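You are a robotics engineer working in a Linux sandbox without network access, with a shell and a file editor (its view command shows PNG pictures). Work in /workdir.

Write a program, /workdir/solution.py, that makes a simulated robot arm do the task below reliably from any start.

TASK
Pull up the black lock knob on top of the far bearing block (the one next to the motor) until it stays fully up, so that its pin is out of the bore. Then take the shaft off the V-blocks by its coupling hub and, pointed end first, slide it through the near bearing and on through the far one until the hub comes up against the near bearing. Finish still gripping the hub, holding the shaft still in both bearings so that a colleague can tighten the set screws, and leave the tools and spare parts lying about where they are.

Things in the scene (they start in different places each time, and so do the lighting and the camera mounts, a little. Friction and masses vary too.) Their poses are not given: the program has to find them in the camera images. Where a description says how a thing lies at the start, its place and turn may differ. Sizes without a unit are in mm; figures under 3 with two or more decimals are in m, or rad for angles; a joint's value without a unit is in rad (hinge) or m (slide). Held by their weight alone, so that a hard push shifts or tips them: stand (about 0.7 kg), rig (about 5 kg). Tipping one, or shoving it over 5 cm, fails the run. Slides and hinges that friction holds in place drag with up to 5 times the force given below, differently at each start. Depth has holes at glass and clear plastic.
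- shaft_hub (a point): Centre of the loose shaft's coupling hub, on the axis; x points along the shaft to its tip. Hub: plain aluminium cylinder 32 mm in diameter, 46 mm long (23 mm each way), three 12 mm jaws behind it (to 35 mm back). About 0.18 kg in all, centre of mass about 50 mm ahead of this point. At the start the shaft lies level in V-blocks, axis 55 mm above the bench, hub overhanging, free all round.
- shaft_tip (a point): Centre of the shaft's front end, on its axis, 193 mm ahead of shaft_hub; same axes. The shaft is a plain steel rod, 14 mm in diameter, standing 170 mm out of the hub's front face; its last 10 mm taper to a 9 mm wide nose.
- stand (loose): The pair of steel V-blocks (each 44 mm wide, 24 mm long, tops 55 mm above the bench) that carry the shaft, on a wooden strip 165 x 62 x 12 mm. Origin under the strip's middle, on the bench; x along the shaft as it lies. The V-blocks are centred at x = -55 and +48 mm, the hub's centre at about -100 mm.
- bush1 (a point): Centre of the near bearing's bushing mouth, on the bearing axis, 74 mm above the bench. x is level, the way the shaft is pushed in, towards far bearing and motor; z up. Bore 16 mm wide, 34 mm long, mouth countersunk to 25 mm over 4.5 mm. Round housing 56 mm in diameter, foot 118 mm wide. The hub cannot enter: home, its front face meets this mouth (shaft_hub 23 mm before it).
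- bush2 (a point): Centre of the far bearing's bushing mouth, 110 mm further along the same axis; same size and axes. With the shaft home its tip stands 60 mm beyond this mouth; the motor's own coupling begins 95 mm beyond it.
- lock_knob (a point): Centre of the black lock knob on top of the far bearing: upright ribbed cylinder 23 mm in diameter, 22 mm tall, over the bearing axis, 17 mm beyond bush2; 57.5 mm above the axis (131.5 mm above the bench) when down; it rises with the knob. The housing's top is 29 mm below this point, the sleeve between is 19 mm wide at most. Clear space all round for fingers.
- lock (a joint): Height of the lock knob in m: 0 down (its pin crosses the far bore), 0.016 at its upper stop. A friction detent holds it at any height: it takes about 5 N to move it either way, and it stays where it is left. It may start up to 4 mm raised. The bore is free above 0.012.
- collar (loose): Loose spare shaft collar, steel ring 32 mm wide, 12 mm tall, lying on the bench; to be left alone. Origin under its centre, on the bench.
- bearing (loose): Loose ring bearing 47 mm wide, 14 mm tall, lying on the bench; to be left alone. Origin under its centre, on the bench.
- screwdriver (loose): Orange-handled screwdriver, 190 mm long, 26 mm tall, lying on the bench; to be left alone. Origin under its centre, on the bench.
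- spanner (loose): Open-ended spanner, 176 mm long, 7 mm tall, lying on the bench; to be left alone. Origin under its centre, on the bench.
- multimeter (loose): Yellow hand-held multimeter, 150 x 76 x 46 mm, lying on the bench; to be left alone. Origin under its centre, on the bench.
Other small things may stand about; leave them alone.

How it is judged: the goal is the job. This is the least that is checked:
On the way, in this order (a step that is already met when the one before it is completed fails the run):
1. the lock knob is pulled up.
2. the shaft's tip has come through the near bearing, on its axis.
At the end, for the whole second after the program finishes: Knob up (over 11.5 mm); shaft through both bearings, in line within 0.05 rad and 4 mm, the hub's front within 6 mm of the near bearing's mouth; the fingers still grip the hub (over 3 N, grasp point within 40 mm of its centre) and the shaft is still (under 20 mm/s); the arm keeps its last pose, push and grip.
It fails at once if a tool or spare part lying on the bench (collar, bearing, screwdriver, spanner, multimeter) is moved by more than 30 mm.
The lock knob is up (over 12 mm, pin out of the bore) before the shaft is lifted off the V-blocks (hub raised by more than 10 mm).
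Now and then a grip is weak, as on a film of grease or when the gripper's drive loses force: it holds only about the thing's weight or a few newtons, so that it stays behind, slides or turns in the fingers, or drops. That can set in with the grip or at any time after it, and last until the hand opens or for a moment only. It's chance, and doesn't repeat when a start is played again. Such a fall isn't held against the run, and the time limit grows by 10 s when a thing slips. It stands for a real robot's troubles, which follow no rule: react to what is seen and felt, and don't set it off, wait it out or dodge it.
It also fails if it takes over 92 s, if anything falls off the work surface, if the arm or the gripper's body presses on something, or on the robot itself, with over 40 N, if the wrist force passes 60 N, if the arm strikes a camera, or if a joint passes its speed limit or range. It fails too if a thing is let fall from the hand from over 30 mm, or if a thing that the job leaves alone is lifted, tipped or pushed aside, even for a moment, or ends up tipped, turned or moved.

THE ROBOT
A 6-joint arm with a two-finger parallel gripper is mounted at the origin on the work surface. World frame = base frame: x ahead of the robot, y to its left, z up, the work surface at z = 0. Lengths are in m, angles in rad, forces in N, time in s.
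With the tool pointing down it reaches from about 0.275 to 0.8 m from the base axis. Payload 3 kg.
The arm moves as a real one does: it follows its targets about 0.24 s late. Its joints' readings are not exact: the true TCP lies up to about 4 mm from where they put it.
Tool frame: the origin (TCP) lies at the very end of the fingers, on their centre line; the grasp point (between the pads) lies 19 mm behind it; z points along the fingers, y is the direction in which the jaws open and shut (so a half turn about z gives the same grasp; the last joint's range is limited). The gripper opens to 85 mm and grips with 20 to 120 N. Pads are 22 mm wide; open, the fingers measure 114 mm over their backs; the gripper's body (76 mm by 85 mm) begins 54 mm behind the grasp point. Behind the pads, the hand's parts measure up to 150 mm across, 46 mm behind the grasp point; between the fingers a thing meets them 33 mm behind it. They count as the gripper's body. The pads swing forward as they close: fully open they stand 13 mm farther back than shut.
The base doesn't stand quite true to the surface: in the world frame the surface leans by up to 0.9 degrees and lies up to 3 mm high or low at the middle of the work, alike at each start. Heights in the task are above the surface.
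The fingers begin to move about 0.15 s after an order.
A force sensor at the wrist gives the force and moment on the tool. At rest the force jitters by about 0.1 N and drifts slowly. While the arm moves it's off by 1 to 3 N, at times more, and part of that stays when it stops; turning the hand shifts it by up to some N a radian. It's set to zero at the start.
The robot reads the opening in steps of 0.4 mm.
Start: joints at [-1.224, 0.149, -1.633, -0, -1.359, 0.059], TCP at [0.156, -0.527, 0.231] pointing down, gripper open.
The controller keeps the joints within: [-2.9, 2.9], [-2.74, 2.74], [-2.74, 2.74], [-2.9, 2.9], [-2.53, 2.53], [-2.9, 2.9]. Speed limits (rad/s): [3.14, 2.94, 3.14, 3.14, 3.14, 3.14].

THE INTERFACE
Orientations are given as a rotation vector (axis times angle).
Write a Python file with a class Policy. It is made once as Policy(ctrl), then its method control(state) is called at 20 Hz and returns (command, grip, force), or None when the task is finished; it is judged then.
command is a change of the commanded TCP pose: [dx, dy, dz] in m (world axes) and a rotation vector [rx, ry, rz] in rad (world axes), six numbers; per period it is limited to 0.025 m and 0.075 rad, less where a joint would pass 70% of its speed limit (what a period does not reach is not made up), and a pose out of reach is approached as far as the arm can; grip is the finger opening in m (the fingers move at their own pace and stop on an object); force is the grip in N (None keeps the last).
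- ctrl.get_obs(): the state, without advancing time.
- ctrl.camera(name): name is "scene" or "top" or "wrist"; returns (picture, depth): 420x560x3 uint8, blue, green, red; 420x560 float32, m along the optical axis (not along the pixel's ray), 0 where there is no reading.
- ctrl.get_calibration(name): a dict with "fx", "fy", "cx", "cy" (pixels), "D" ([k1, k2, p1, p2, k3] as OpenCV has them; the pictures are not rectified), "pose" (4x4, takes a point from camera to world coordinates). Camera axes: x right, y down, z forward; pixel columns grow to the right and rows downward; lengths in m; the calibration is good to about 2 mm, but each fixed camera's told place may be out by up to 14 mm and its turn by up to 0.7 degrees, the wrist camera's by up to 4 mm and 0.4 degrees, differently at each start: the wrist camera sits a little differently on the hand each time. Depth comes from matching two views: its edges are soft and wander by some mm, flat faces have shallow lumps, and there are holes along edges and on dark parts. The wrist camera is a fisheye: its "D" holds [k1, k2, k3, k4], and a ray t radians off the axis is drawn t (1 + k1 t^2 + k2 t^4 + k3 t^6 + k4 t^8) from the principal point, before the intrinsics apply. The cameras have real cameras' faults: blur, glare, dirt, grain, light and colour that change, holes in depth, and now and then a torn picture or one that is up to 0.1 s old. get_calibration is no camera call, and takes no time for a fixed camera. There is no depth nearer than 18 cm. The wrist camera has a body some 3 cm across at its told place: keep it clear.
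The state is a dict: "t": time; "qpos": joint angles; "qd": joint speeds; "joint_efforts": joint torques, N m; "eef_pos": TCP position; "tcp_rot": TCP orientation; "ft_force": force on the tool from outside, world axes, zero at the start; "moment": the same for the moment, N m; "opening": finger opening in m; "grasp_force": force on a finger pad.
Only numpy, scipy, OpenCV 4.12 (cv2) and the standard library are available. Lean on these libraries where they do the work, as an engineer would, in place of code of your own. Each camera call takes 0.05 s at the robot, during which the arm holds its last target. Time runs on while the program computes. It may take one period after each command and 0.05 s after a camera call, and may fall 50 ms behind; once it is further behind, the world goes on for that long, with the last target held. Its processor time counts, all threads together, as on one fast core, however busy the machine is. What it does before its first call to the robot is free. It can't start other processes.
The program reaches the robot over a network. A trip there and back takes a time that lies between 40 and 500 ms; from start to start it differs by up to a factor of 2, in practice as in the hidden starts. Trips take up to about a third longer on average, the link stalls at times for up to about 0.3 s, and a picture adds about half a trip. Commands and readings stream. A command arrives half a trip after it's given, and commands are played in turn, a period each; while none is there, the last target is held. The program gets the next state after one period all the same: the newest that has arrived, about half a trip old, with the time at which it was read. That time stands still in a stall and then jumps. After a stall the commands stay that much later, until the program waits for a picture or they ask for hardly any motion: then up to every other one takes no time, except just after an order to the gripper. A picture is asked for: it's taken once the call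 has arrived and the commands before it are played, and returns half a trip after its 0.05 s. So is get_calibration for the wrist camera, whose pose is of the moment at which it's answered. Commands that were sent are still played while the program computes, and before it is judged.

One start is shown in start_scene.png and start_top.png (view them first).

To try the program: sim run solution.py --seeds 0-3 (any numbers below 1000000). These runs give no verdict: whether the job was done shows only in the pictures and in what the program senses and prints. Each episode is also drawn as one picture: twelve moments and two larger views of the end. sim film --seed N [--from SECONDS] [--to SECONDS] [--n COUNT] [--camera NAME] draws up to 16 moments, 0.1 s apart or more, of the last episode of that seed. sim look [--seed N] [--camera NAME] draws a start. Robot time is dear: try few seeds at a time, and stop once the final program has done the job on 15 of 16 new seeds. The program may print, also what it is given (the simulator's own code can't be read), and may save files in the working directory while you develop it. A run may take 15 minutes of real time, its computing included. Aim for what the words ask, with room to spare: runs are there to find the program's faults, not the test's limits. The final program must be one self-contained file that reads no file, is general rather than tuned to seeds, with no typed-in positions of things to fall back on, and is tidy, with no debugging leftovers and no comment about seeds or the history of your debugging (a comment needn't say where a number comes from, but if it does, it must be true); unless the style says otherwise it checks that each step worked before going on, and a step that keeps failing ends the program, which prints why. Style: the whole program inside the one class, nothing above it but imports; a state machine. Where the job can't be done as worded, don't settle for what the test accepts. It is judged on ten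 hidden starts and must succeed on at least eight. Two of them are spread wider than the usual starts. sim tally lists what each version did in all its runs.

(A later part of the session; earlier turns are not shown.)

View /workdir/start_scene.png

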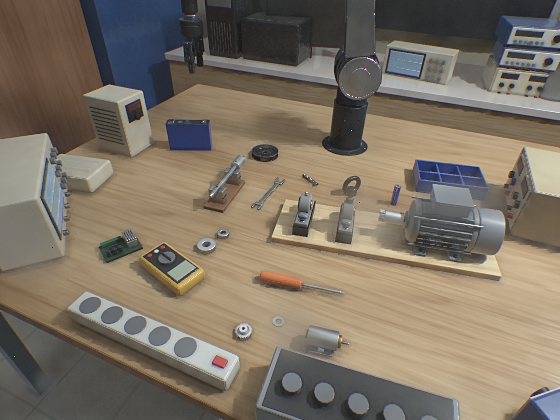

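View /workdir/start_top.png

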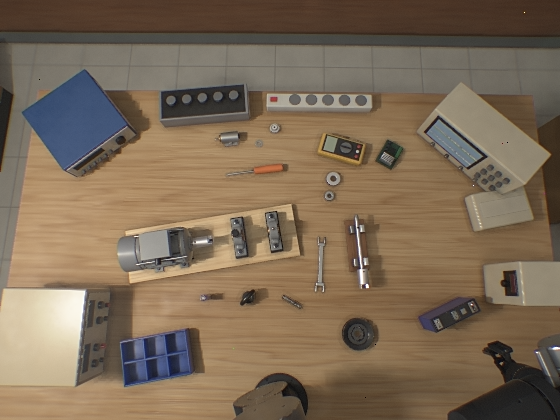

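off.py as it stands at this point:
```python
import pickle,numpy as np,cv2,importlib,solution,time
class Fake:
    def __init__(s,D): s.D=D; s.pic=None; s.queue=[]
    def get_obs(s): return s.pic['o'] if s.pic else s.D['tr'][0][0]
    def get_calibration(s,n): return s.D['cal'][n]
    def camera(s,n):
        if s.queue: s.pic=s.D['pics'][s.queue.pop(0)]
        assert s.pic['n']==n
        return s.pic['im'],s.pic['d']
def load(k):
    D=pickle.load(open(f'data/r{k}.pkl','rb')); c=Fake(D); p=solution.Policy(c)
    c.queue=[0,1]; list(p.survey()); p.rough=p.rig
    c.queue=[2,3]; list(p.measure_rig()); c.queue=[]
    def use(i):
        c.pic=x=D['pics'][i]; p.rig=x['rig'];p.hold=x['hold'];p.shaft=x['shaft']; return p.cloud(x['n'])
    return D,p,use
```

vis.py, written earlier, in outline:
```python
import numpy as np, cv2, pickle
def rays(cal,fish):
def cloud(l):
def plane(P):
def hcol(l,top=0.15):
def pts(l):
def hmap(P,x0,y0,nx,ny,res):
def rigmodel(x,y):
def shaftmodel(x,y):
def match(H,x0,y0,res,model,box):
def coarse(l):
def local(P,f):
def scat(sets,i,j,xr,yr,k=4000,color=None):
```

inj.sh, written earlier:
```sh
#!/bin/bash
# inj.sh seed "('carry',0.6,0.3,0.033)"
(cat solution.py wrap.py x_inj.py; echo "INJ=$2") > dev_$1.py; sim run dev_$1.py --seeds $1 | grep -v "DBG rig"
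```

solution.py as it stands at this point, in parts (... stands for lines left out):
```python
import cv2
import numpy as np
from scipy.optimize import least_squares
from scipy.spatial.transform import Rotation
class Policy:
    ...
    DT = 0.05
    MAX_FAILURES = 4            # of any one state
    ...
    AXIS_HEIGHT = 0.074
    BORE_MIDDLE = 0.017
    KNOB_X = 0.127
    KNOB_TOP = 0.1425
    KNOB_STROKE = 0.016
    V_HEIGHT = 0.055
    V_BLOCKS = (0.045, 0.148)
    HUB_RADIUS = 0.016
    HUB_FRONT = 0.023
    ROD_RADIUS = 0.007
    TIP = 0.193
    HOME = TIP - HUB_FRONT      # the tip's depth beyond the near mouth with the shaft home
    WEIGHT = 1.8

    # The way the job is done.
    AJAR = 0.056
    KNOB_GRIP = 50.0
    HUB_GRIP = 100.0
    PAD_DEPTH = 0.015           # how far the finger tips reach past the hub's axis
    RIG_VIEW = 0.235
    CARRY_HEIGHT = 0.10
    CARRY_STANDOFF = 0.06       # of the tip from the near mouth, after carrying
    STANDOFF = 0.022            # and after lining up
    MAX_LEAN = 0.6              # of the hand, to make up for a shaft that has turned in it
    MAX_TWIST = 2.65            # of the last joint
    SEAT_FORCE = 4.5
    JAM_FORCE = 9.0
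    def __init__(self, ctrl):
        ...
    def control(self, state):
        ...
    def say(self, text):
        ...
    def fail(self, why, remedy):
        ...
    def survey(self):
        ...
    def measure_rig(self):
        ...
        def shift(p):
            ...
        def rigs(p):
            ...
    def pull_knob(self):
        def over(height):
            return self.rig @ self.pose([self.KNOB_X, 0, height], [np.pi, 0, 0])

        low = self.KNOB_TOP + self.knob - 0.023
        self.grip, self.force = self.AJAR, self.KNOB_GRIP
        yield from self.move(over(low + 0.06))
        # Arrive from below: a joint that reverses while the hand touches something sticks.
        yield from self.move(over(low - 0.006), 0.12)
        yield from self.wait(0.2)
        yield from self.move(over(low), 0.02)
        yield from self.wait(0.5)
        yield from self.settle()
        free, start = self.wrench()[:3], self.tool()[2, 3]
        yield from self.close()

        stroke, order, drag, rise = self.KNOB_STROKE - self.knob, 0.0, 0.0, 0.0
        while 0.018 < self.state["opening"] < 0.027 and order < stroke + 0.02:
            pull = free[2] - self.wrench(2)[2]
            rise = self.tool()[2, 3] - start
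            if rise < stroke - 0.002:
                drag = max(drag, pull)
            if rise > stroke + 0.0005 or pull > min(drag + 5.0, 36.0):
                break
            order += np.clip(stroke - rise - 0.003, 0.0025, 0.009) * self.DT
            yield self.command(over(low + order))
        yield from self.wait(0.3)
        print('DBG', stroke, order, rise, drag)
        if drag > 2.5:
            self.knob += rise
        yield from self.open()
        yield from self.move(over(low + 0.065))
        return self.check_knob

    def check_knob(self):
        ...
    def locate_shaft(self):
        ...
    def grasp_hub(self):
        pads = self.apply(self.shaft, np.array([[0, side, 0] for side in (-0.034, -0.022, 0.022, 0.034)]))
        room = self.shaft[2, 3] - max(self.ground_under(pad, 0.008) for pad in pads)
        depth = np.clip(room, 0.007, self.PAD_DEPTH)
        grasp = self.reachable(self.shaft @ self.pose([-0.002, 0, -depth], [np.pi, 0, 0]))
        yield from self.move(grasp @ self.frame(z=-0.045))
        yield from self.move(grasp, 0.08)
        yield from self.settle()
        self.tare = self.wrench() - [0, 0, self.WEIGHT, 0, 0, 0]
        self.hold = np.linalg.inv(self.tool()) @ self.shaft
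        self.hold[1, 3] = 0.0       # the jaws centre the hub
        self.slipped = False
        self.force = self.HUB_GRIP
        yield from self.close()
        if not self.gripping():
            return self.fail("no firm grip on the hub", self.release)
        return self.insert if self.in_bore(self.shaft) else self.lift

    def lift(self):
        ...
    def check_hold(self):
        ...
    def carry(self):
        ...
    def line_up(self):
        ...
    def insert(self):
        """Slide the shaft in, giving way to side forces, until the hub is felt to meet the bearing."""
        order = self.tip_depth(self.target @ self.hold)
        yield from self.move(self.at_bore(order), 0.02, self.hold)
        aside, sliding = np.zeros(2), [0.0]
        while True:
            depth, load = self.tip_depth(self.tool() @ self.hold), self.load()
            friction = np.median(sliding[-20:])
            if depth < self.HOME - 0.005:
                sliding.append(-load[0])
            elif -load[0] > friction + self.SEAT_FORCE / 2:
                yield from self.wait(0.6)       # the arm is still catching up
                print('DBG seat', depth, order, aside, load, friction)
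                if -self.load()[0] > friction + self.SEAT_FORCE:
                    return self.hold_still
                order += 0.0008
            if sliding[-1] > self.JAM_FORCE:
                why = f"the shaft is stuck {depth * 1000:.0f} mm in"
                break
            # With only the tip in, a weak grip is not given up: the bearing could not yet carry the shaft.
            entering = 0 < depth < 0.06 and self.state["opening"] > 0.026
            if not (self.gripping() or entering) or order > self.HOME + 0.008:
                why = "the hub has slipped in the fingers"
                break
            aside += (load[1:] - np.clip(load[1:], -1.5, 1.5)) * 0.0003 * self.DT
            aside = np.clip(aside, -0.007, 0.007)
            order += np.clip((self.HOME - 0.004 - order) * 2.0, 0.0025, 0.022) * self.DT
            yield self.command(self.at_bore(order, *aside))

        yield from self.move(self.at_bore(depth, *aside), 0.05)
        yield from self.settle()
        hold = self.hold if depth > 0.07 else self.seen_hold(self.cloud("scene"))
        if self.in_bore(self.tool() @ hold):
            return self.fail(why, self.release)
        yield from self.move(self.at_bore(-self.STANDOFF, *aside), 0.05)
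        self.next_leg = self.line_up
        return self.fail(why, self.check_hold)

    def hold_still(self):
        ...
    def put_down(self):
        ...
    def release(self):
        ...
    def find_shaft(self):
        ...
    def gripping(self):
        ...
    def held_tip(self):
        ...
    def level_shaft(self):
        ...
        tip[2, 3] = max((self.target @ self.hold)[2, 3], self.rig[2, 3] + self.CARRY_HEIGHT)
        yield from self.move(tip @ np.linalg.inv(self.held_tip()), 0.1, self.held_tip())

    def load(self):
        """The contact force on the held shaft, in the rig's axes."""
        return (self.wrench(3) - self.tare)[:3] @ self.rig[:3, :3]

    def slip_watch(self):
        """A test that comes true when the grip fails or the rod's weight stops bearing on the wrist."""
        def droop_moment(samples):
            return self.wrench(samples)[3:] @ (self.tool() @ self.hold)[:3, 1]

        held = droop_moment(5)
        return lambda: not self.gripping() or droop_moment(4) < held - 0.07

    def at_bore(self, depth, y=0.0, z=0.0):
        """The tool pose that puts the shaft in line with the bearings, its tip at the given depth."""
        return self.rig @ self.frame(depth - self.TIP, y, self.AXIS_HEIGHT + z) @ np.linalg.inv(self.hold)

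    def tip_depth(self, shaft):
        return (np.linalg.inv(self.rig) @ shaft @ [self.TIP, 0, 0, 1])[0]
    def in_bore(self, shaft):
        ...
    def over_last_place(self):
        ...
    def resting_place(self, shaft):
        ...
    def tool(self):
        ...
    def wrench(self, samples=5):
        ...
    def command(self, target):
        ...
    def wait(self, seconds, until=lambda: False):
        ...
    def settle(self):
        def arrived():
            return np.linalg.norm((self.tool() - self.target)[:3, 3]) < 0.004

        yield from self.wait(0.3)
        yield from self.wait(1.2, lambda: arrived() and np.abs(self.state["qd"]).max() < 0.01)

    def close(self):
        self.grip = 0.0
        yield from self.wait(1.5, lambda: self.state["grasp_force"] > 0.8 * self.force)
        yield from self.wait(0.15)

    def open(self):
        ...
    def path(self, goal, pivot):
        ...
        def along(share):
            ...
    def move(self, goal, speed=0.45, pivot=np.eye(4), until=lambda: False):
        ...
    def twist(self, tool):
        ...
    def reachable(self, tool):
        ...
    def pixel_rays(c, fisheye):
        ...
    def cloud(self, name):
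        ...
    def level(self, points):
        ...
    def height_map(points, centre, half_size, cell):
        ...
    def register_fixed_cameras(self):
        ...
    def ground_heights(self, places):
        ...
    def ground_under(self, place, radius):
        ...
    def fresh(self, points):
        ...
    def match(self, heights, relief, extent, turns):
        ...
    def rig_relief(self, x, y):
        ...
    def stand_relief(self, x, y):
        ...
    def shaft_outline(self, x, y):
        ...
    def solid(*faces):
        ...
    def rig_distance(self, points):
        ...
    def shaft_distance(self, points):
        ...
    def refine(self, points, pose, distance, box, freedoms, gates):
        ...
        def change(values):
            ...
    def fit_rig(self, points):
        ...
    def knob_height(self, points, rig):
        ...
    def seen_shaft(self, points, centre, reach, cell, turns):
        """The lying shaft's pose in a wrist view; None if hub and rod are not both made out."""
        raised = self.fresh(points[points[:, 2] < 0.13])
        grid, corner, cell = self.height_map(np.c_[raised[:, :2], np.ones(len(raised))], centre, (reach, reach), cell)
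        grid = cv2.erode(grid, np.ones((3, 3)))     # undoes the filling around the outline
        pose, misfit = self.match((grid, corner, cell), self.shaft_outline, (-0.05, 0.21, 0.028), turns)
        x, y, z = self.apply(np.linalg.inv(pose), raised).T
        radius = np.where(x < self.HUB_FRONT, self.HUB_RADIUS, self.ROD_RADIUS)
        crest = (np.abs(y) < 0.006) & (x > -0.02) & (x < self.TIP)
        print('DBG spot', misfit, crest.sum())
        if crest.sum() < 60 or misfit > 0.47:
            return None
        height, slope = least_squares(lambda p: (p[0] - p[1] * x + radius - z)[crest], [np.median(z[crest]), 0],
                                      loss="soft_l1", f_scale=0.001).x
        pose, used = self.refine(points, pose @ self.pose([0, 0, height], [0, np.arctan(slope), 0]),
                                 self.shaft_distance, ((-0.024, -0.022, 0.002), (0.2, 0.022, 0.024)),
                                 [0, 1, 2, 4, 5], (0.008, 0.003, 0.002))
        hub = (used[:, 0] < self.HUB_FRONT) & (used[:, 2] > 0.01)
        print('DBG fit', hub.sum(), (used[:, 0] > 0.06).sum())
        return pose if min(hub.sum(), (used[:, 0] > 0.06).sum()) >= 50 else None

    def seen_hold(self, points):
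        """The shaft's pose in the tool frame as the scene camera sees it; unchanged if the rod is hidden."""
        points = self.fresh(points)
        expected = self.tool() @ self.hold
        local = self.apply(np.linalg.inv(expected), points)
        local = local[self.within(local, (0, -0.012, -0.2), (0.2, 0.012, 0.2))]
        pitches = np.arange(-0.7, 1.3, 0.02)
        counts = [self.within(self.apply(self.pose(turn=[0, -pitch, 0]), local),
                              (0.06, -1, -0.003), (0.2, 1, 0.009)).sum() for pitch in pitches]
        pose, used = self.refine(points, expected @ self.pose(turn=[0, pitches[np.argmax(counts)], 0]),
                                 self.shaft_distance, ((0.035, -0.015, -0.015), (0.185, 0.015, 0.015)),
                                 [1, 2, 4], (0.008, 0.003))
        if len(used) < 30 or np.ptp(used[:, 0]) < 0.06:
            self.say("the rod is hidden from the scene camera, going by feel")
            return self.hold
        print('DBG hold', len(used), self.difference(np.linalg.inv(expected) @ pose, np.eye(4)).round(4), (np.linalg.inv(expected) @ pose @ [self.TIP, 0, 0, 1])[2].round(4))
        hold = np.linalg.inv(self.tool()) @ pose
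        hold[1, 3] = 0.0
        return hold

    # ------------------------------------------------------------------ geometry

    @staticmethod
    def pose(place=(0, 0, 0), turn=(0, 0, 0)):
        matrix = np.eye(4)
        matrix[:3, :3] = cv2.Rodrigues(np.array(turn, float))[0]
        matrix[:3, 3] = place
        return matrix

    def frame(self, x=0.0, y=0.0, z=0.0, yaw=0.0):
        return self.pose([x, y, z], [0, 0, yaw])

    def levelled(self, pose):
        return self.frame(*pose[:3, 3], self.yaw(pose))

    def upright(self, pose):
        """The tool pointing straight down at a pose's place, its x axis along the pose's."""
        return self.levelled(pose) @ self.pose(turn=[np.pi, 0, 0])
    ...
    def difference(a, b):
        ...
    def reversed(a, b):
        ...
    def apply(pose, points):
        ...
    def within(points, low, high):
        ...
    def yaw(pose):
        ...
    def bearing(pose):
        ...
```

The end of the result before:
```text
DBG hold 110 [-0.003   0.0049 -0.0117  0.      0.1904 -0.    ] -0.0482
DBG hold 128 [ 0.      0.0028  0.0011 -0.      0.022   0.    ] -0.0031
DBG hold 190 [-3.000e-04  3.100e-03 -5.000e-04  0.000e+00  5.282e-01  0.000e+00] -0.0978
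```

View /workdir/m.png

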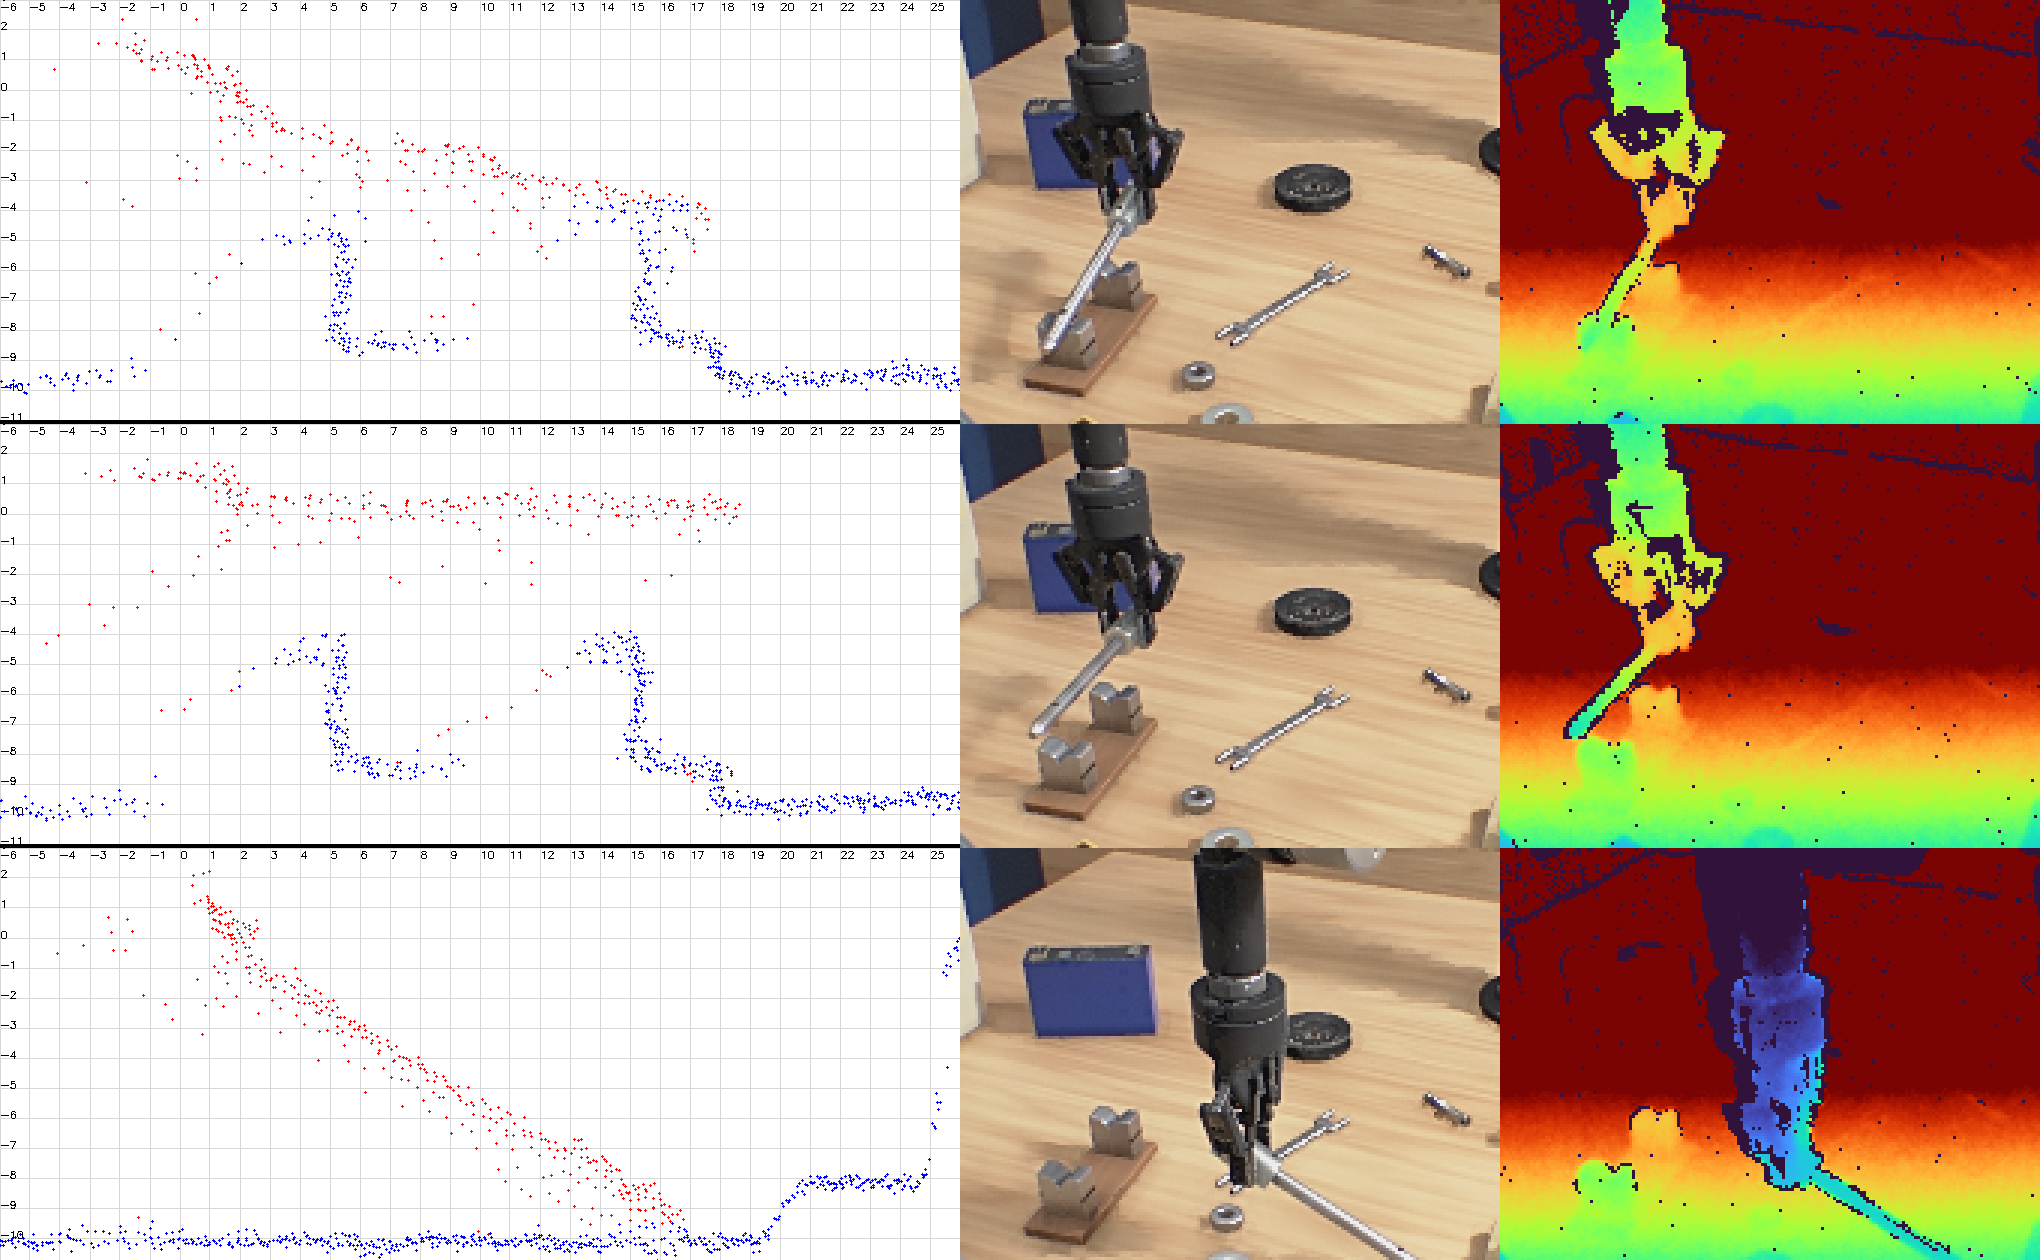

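```bash
cd /workdir; python3 - <<'E'
s=open('solution.py').read()
def rep(a,b):
    global s
    assert s.count(a)==1,a; s=s.replace(a,b)
def between(a,b,new):
    global s
    i=s.index(a); j=s.index(b,i); s=s[:i]+new+s[j:]
between("    def slip_watch","    def at_bore",'''    def droop_moment(self):
        """The recent moments that tip the shaft down, less what accelerating the hand accounts for."""
        recent = self.history[-9:]
        times = np.array([s["t"] for s in recent]) - recent[-1]["t"]
        hand = np.array([self.pose(s["eef_pos"], s["tcp_rot"]) @ [0, 0, -0.1, 1] for s in recent])[:, :3]
        acceleration = np.linalg.lstsq(np.c_[times ** 2 / 2, times, np.ones(len(times))], hand, rcond=1e-4)[0][0]
        ahead, across = (self.tool() @ self.hold)[:3, :2].T
        return np.array([s["moment"] @ across for s in recent[-6:]]) - self.HAND_INERTIA * acceleration @ ahead

    def slip_watch(self):
        """A test that comes true when the grip fails, the rod's weight shifts, or the tip strikes."""
        held = self.droop_moment().mean()

        def slipping():
            change = self.droop_moment() - held
            return not self.gripping() or change.mean() < -0.045 or abs(change[-1]) > 0.14

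        return slipping

''')
rep("    WEIGHT = 1.8\n","    WEIGHT = 1.8\n    HAND_INERTIA = 0.107        # wrist moment per sideways acceleration of the loaded hand, kg m\n")
rep('''        pads = self.apply(''','''        in_bore = self.in_bore(self.shaft)
        pads = self.apply(''')
rep('''        depth = np.clip(room, 0.007, self.PAD_DEPTH)
''','''        depth = self.PAD_DEPTH if in_bore else np.clip(room, 0.007, self.PAD_DEPTH)
''')
rep('''        yield from self.move(grasp, 0.08)
        yield from self.settle()
''','''        if in_bore:
            yield from self.arrive_from_below(grasp)
        else:
            yield from self.move(grasp, 0.08)
            yield from self.settle()
''')
rep("return self.insert if self.in_bore(self.shaft) else self.lift","return self.insert if in_bore else self.lift")
between("        # Arrive from below","        free, start","        yield from self.arrive_from_below(over(low))\n")
rep("    def close(self):",'''    def arrive_from_below(self, goal):
        """Dip past the goal and come back up: a joint that reverses while the hand touches something sticks."""
        yield from self.move(self.frame(z=-0.006) @ goal, 0.1)
        yield from self.wait(0.2)
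        yield from self.move(goal, 0.02)
        yield from self.wait(0.5)
        yield from self.settle()

    def close(self):''')
rep("(load[1:] - np.clip(load[1:], -1.5, 1.5))","(np.clip(load[1:], -5.0, 5.0) - np.clip(load[1:], -1.5, 1.5))")
rep('''        return pose if min(hub.sum(), (used[:, 0] > 0.06).sum()) >= 50 else None
''','''        if min(hub.sum(), (used[:, 0] > 0.06).sum()) < 50:
            return None
        return pose @ self.pose(turn=[-np.arcsin(pose[:3, 1] @ self.rig[:3, 2]), 0, 0])     # y along the bench
''')
open('solution.py','w').write(s)
E
python3 - <<'E' | grep -v DBG
from off import *
np.set_printoptions(linewidth=200,suppress=True,precision=3)
for k in (4,5,7,9,11,10,12):
    D,p,use=load(k); tr=D['tr']; p.hold=[x['hold'] for x in D['pics'] if x['hold'] is not None][0]
    i=[j for j,x in enumerate(tr) if x[3]=='carry']; o=[]
    for j in i:
        if j==i[0] or j-1 not in i:
            p.history=[x[0] for x in tr[j-20:j+1]];p.state=tr[j][0]; held=p.droop_moment().mean(); 
            if o: break
        p.history=[x[0] for x in tr[j-20:j+1]];p.state=tr[j][0]; c=p.droop_moment()-held; o.append((c.mean(),abs(c[-1]),p.state['t']))
    o=np.array(o); a=(o[:,0]<-.045)|(o[:,1]>.14); print(k,o[:,0].min().round(3),o[:,1].max().round(3),o[a,2][:3],o[0,2],o[-1,2])
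E
./inj.sh 9 "('insert',1.6,99,0.03195)" > a.txt;  ./inj.sh 10 "('carry',0.6,99,0.03185)" > c.txt; cat a.txt c.txt | cut -c1-200
```

```text
4 -0.039 0.078 [] 25.3167 28.4417
5 -0.043 0.086 [] 25.025 27.5833
7 -0.011 0.059 [] 24.9667 25.9833
9 -0.02 0.06 [] 24.6167 27.1
11 -0.003 0.047 [] 25.225 26.65
10 -0.021 0.059 [] 24.5583 26.5083
12 -0.054 0.205 [37.592 37.9   37.95 ] 36.3833 38.45
seed 9: stopped at 92.01 s: out of time (92.01 s, 1.71 s of it while the program computed)
  peaks (forces smoothed over 0.04 s; joint_speed as a share of its limit): {'wrist_N': 30.76, 'joint_speed': 0.47}
  printed:
    DBG 0.016552947 0.01492085
    DBG [ 0.001  -0.0014  0.0004 -0.0052] [ 0.      0.     -0.     -0.      0.      0.0015] 0.0013991297308875439
    DBG 0.014600870269112456 0.01711690303083306 0.01511679677917227 10.951266057398419
    DBG moved [-0.0002  0.0001  0.0002  0.0002 -0.0002 -0.0011]
    [ 18.8 s] check_knob: the knob is 15.6 mm up, as seen
    DBG spot 0.24492373 1386
    DBG fit 534 1092
    DBG shaft [ 4.705e-01 -2.200e-01  5.450e-02  4.300e-03 -2.500e-03 -1.000e-04]
    DBG hold 134 [-0.      0.0017  0.0005  0.      0.0119  0.    ] -0.0018
    DBG extra -0.010800506817543423
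    DBG hold 129 [ 0.      0.0025  0.0032  0.      0.0039 -0.    ] 0.0025
    DBG hold 149 [ 0.0002  0.002   0.0056 -0.      0.0597 -0.    ] -0.0059
    DBG scene rig [-0.     -0.0005 -0.0002 -0.      0.0005  0.0036]
    INJECT 32.2333 ('insert', 1.6, 99, 0.03195)
    [ 46.5 s] insert: the hub has slipped in the fingers
    DBG moved [ 0.0003  0.     -0.0002  0.0001  0.0002  0.0016]
    [ 49.8 s] check_knob: the knob is 15.6 mm up, as seen
    DBG spot 0.34343663 522
    DBG fit 40 410
    DBG spot 0.23388214 884
    DBG fit 312 554
    DBG spot 0.18442778 1570
    DBG fit 530 1137
    DBG shaft [ 0.4078  0.0074  0.0167  0.0533 -0.0054 -0.0006]
    DBG hold 134 [ 0.      0.0003  0.0044  0.      0.0473 -0.    ] -0.0047
    DBG extra 0.027115151773764876
    DBG hold 131 [-0.      0.0018  0.0003  0.     -0.0078 -0.    ] 0.0018
    DBG hold 159 [0.0001 0.0005 0.0054 0.     0.0524 0.    ] -0.0047
    DBG scene rig [-0.0004 -0.0013  0.     -0.0003  0.0001  0.0063]
    [ 74.8 s] insert: the shaft is stuck 122 mm in
    DBG moved [ 0.0007 -0.0013  0.     -0.0002 -0.0002  0.0034]
    [ 78.1 s] check_knob: the knob is 15.6 mm up, as seen
    DBG spot 0.36577415 780
    DBG fit 419 541
    DBG spot 0.32614386 1055
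    DBG fit 534 717
    DBG shaft [ 4.313e-01  1.431e-01  7.090e-02  2.230e-02 -1.300e-03 -2.000e-04]
    log 13
    DBG seat 0.17080052767988319 0.1724073653324739 [1.94512884e-05 9.01187370e-05] [-2.47015559  0.27041458  0.489042  ] 0.18161142893274995
seed 9 drawn, picture: /workdir/pics/film_14_9.png
1 run
seed 10: ran (60.98 s, 1.08 s of it while the program computed)
  peaks (forces smoothed over 0.04 s; joint_speed as a share of its limit): {'wrist_N': 19.61, 'joint_speed': 0.45}
  printed:
    DBG 0.017482052 0.015022817
    DBG [ 0.0028  0.0021 -0.0046 -0.0015] [ 0.     -0.     -0.     -0.      0.      0.0007] 0.0031160699537711722
    DBG 0.012883930046228828 0.01407541895090511 0.013486244443863163 12.76895197672266
    DBG moved [-0.0005 -0.0004  0.0002 -0.0005  0.0006  0.0022]
    [ 18.6 s] check_knob: the knob is 15.8 mm up, as seen
    DBG spot 0.2373747 1349
    DBG fit 539 1057
    DBG shaft [ 5.204e-01 -2.812e-01  5.450e-02  4.100e-03 -0.000e+00 -1.000e-04]
    DBG hold 140 [ 0.      0.0024 -0.0018 -0.     -0.0083  0.    ] -0.0002
    DBG extra -0.012190909856789403
    INJECT 25.9917 ('carry', 0.6, 99, 0.03185)
    [ 26.4 s] carry: stopping, the shaft's weight seems to have shifted
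    DBG hold 182 [-4.000e-04  2.000e-03 -8.000e-04  0.000e+00  5.068e-01  0.000e+00] -0.0945
    [ 27.7 s] check_hold: the grip has gone weak
    DBG spot 0.3727419 849
    DBG fit 318 571
    DBG spot 0.2689911 1576
    DBG fit 541 1097
    DBG shaft [ 4.557e-01 -2.074e-01  1.610e-02  1.590e-02 -1.220e-02 -3.000e-04]
    DBG hold 123 [-0.      0.0023 -0.0019  0.      0.0081  0.    ] -0.0034
    DBG extra -0.05248007900844515
    DBG hold 148 [-0.      0.0012 -0.0005 -0.      0.0096  0.    ] -0.0023
    DBG hold 158 [ 0.0001  0.0023  0.003  -0.      0.0208 -0.    ] -0.001
    DBG scene rig [ 0.0002  0.0004 -0.0002  0.0007 -0.0004 -0.001 ]
    DBG seat 0.1705056645402945 0.1723073330184657 [0. 0.] [-2.61072351  0.33924974  0.40824642] 0.19966597383030565
    DBG end [-9.4 -0.3  1.2] 0.17065240148019323
    [ 59.5 s] hold_still: the shaft is home in both bearings
    log 14
    [98.7, 98.7, 98.7, 98.7, 98.7, 98.7, 98.7, 98.7, 98.7, 2.7, 2.8, 2.7, 2.8, 3.1, 2.9, 2.8, 2.8, 2.8, 2.8, 2.8, 2.8, 2.8, 2.8, 2.8, 2.8, 2.8, 2.8, 2.8, 2.8, 2.8, 2.8, 2.8, 2.8, 2.8, 2.8, 2.8, 2.8, 2
seed 10 drawn, picture: /workdir/pics/film_15_10.png
1 run
```

```bash
cd /workdir; cat > dbg.py <<'E'
from off import *
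from vis import scat,stack
import sys
D,p,use=load(int(sys.argv[1]))
o=[];ims=[]
for i in [i for i,x in enumerate(D['pics']) if x['step']=='check_hold'][int(sys.argv[2]):][:3]:
    x=D['pics'][i]
    P=use(i); T=np.linalg.inv(p.tool()@p.hold); L=p.apply(T,p.fresh(P)); L=L[(abs(L[:,1])<.02)&(abs(L[:,2])<.03)]
    o.append(np.vstack([scat([L],0,2,(-.02,.23),(-.025,.025),4240),scat([L],0,1,(-.02,.23),(-.025,.025),4240)])); p.seen_hold(P)
    T=np.linalg.inv(p.camera_pose['scene'])@p.tool()@p.hold@[.1,0,0,1]; u,v=(T[:2]/T[2]*360+[280,210]).astype(int)
    d=cv2.applyColorMap(np.clip((x['d']-T[2]+.12)*1000,0,255).astype(np.uint8),cv2.COLORMAP_TURBO)
    ims.append(cv2.resize(np.hstack([a[v-42:v+42,u-54:u+54] for a in (x['im'],d)]),(1080,424),interpolation=0))
cv2.imwrite('m.png',np.hstack([stack(o)[:1260],np.vstack(ims)[:1260]]))
E
python3 dbg.py 13 0 | grep hold; python3 plot.py 13 30 47 m2.png
```

View /workdir/m.png

View /workdir/m2.png

View /workdir/pics/film_14_9.png

```text
DBG hold 133 [-0.      0.0019  0.0004  0.      0.0111 -0.    ] -0.0017
DBG hold 129 [ 0.      0.0023  0.0032  0.      0.0034 -0.    ] 0.0026
DBG hold 148 [ 0.0002  0.0018  0.0055 -0.      0.0591 -0.    ] -0.0059
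```

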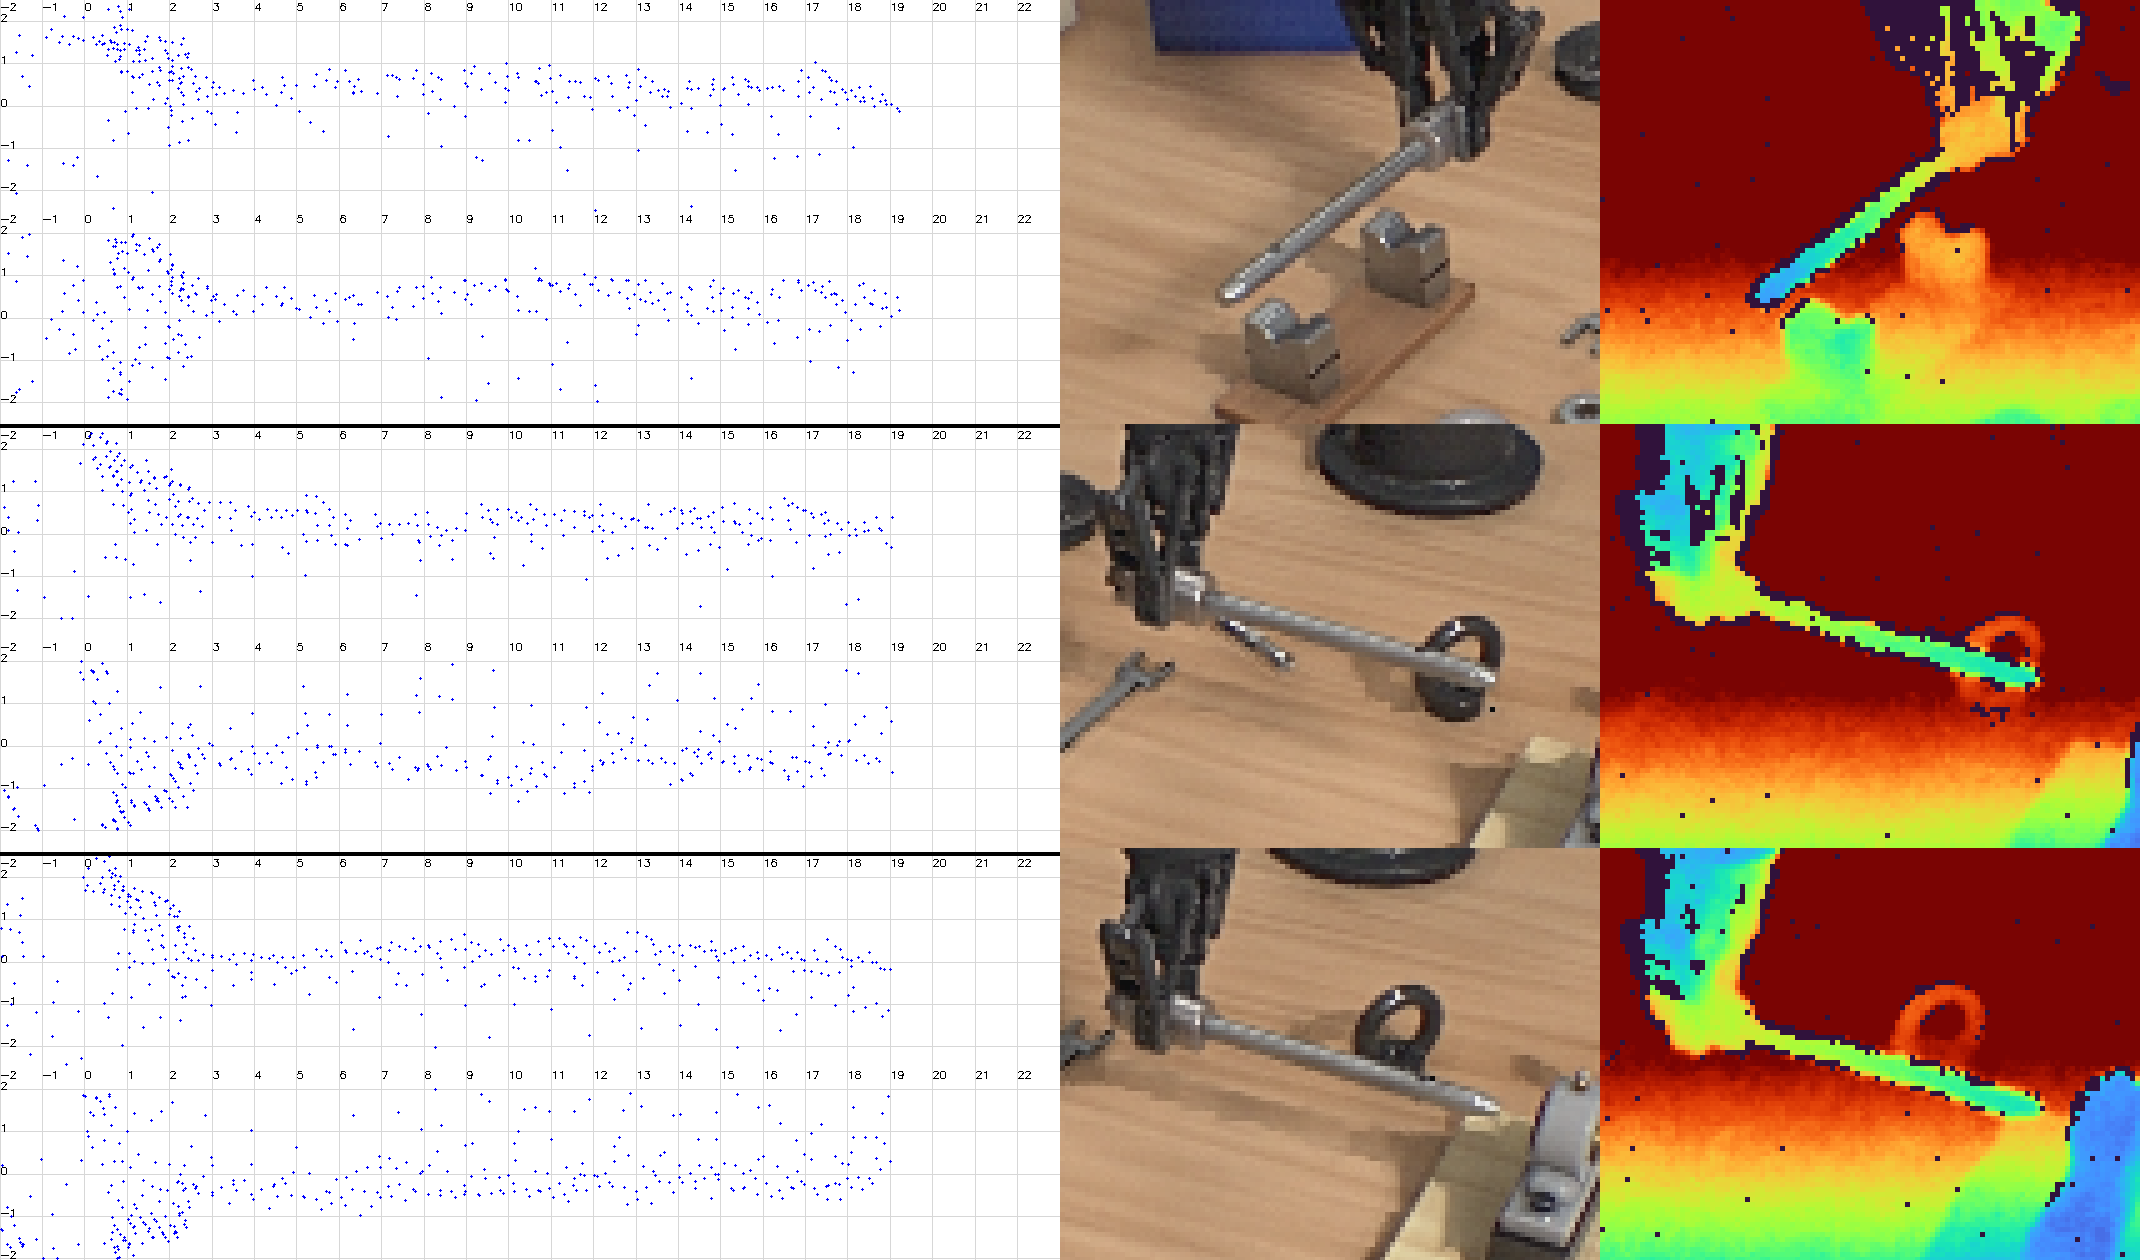

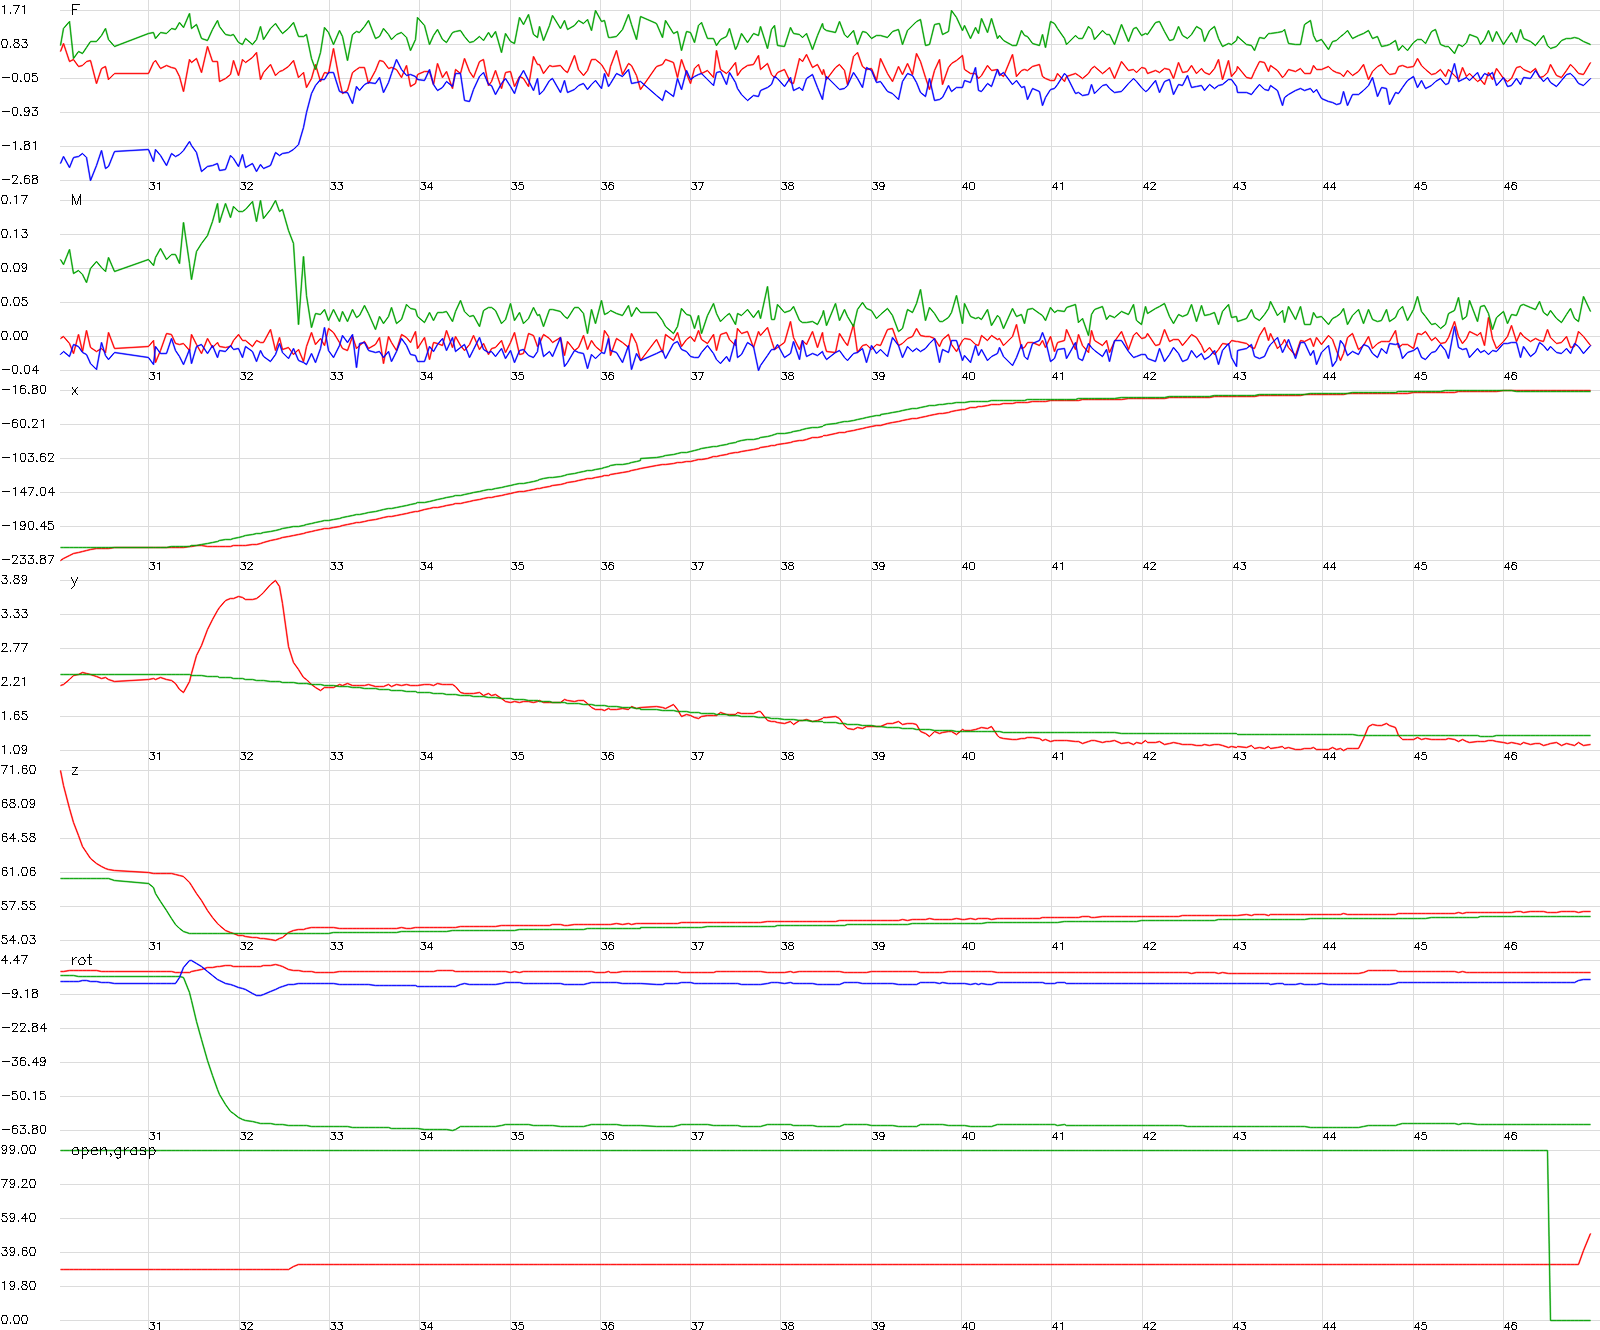

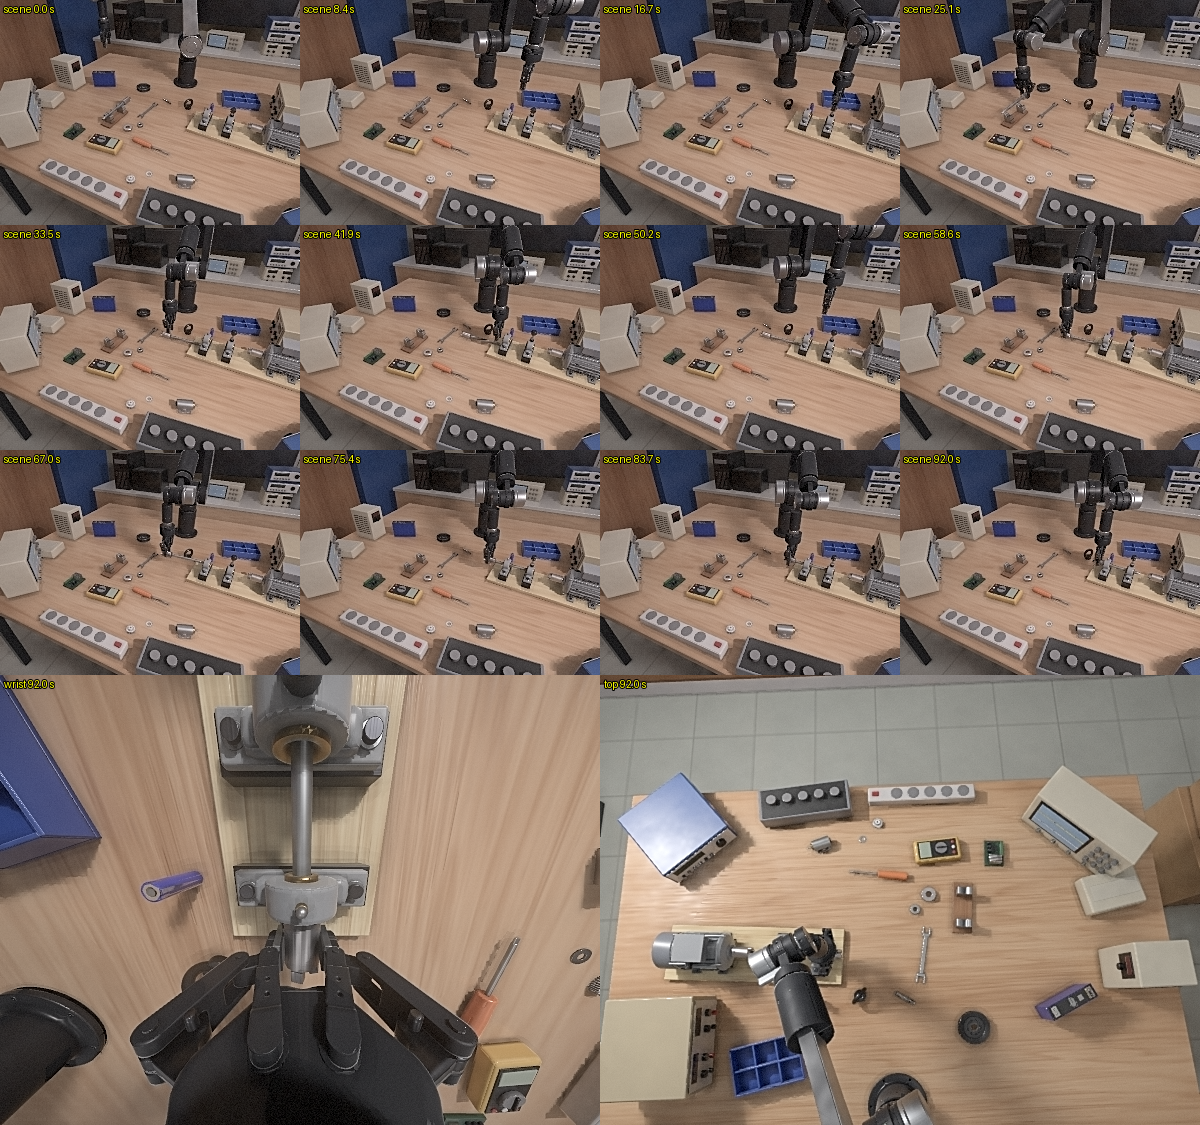

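```bash
cd /workdir; python3 - <<'E'
s=open('solution.py').read()
def rep(a,b):
    global s
    assert s.count(a)==1,a; s=s.replace(a,b)
def between(a,b,new):
    global s
    i=s.index(a); j=s.index(b,i); s=s[:i]+new+s[j:]
between("    def seen_hold","    # ------------------------------------------------------------------ geometry",'''    def seen_hold(self, points):
        """The shaft's pose in the tool frame as the scene camera sees it; unchanged if the rod is hidden."""
        to_shaft = np.linalg.inv(self.tool() @ self.hold)
        points = self.apply(to_shaft, self.fresh(points))
        points = points[self.within(points, (0, -0.014, -0.2), (0.2, 0.014, 0.2))]
        eye = (to_shaft @ self.camera_pose["scene"])[:3, 3]

        def slip(p):
            return self.pose([0, 0, p[0]], [0, p[1], 0])

        def on_rod(p, below, above):
            return self.within(self.apply(np.linalg.inv(slip(p)), points), (0.045, -1, -below), (0.18, 1, above))

        def misfit(p, rod):
            # The rod's outline is sharp across the line of sight; depth along it counts for little.
            back = np.linalg.inv(slip(p))
            local = self.apply(back, rod)[:, 1:]
            sight = self.apply(back, eye)[1:]
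            sight /= np.linalg.norm(sight)
            return np.r_[local @ [sight[1], -sight[0]], 0.25 * (local @ sight - 0.003)]

        found = max(((0.0, pitch) for pitch in np.arange(-0.7, 1.3, 0.02)),
                    key=lambda p: on_rod(p, 0.003, 0.009).sum())
        for _ in range(3):
            rod = points[on_rod(found, 0.012, 0.013)]
            if len(rod) < 30 or np.ptp(rod[:, 0]) < 0.04:
                self.say("the rod is hidden from the scene camera, going by feel")
                return self.hold
            found = least_squares(misfit, found, args=(rod,), x_scale=[0.01, 0.1]).x
        print('DBG hold', len(rod), found.round(4), (slip(found) @ [self.TIP, 0, 0, 1])[2].round(4))
        return self.hold @ slip(found)

''')
open('solution.py','w').write(s)
E
cat > dbg2.py <<'E'
from off import *
import io,contextlib
for k in range(4,15):
    with contextlib.redirect_stdout(io.StringIO()): D,p,use=load(k)
    p.say=print; h0=None
    for i,x in enumerate(D['pics']):
        if x['step']=='check_hold':
            P=use(i); print(k,i,round(p.tip_depth(p.tool()@p.hold),3),round(p.hold[2,0],3),end=' '); p.seen_hold(P)
E
python3 dbg2.py
```

```text
4 6 -0.541 0.001 DBG hold 122 [0.0007 0.0104] -0.0013
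4 7 -0.023 0.001 DBG hold 170 [0.0002 0.0038] -0.0005
5 6 -0.282 0.001 DBG hold 100 [-0.  0.] -0.0
5 7 -0.022 0.001 DBG hold 266 [-0.  0.] -0.0
6 6 -0.404 0.001 DBG hold 128 [0.0002 0.0099] -0.0017
6 11 -0.321 -0.0 DBG hold 67 [0.0019 0.0147] -0.0009
6 12 -0.175 -0.0 DBG hold 81 [ 0. -0.] 0.0
6 13 -0.038 -0.0 DBG hold 178 [ 0. -0.] 0.0
6 14 -0.022 -0.0 DBG hold 189 [0.0019 0.0171] -0.0014
7 6 -0.317 0.001 DBG hold 158 [-0.001   0.0037] -0.0017
7 7 -0.172 0.001 DBG hold 108 [ 0. -0.] 0.0
7 8 -0.022 0.001 DBG hold 182 [0.0021 0.0257] -0.0029
8 6 -0.405 0.001 DBG hold 129 [-0.  0.] -0.0
8 7 -0.03 0.001 DBG hold 182 [0.0021 0.4311] -0.0786
8 8 -0.029 0.408 DBG hold 192 [0.0046 0.2812] -0.049
9 6 -0.33 0.001 DBG hold 156 [-0.0008  0.0116] -0.0031
9 7 -0.022 0.001 DBG hold 179 [0.0003 0.0089] -0.0014
10 6 -0.405 0.001 DBG hold 124 [-0.  0.] -0.0
10 7 -0.06 0.001 DBG hold 196 [-0.0063  0.4858] -0.0964
10 8 -0.088 0.469 DBG hold 171 [ 0. -0.] 0.0
10 9 -0.088 0.469 DBG hold 180 [ 0. -0.] 0.0
10 10 -0.06 0.469 DBG hold 188 [0. 0.] -0.0
10 11 -0.06 0.469 DBG hold 173 [0.0031 0.0235] -0.0015
10 12 -0.022 0.469 DBG hold 196 [ 0. -0.] 0.0
10 13 -0.022 0.469 DBG hold 195 [ 0. -0.] 0.0
11 6 -0.209 0.001 DBG hold 135 [-0.  0.] -0.0
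11 7 -0.06 0.001 DBG hold 185 [-0. -0.] -0.0
11 8 -0.022 0.001 DBG hold 205 [-0.  0.] -0.0
12 6 -0.445 0.001 DBG hold 130 [-0.0201  0.1436] -0.0477
12 9 -0.444 0.001 DBG hold 136 [-0.  0.] -0.0
12 10 -0.06 0.001 DBG hold 204 [0.0045 0.5453] -0.0956
12 14 -0.089 0.001 DBG hold 155 [ 0. -0.] 0.0
12 15 -0.06 0.001 DBG hold 196 [0.0035 0.0162] 0.0004
12 16 -0.023 0.001 DBG hold 207 [0.0032 0.0187] -0.0004
13 6 -0.429 0.001 DBG hold 157 [-0.  0.] -0.0
13 7 -0.06 0.001 DBG hold 170 [ 0. -0.] 0.0
13 8 -0.022 0.001 DBG hold 167 [-0.0011 -0.0074] 0.0003
13 13 -0.009 0.001 DBG hold 172 [-0.  0.] -0.0
13 14 -0.06 0.001 DBG hold 165 [-0.  0.] -0.0
13 15 -0.022 0.001 DBG hold 184 [-0.001  -0.0008] -0.0009
14 6 -0.3 0.001 DBG hold 136 [-0.  0.] -0.0
14 7 -0.185 0.001 DBG hold 200 [0.0011 0.4927] -0.0902
14 10 -0.209 0.001 DBG hold 127 [ 0.0002 -0.0096] 0.002
14 11 -0.06 0.001 DBG hold 177 [0.0013 0.0142] -0.0015
14 12 -0.022 0.001 DBG hold 192 [-0.0001 -0.0032] 0.0005
```

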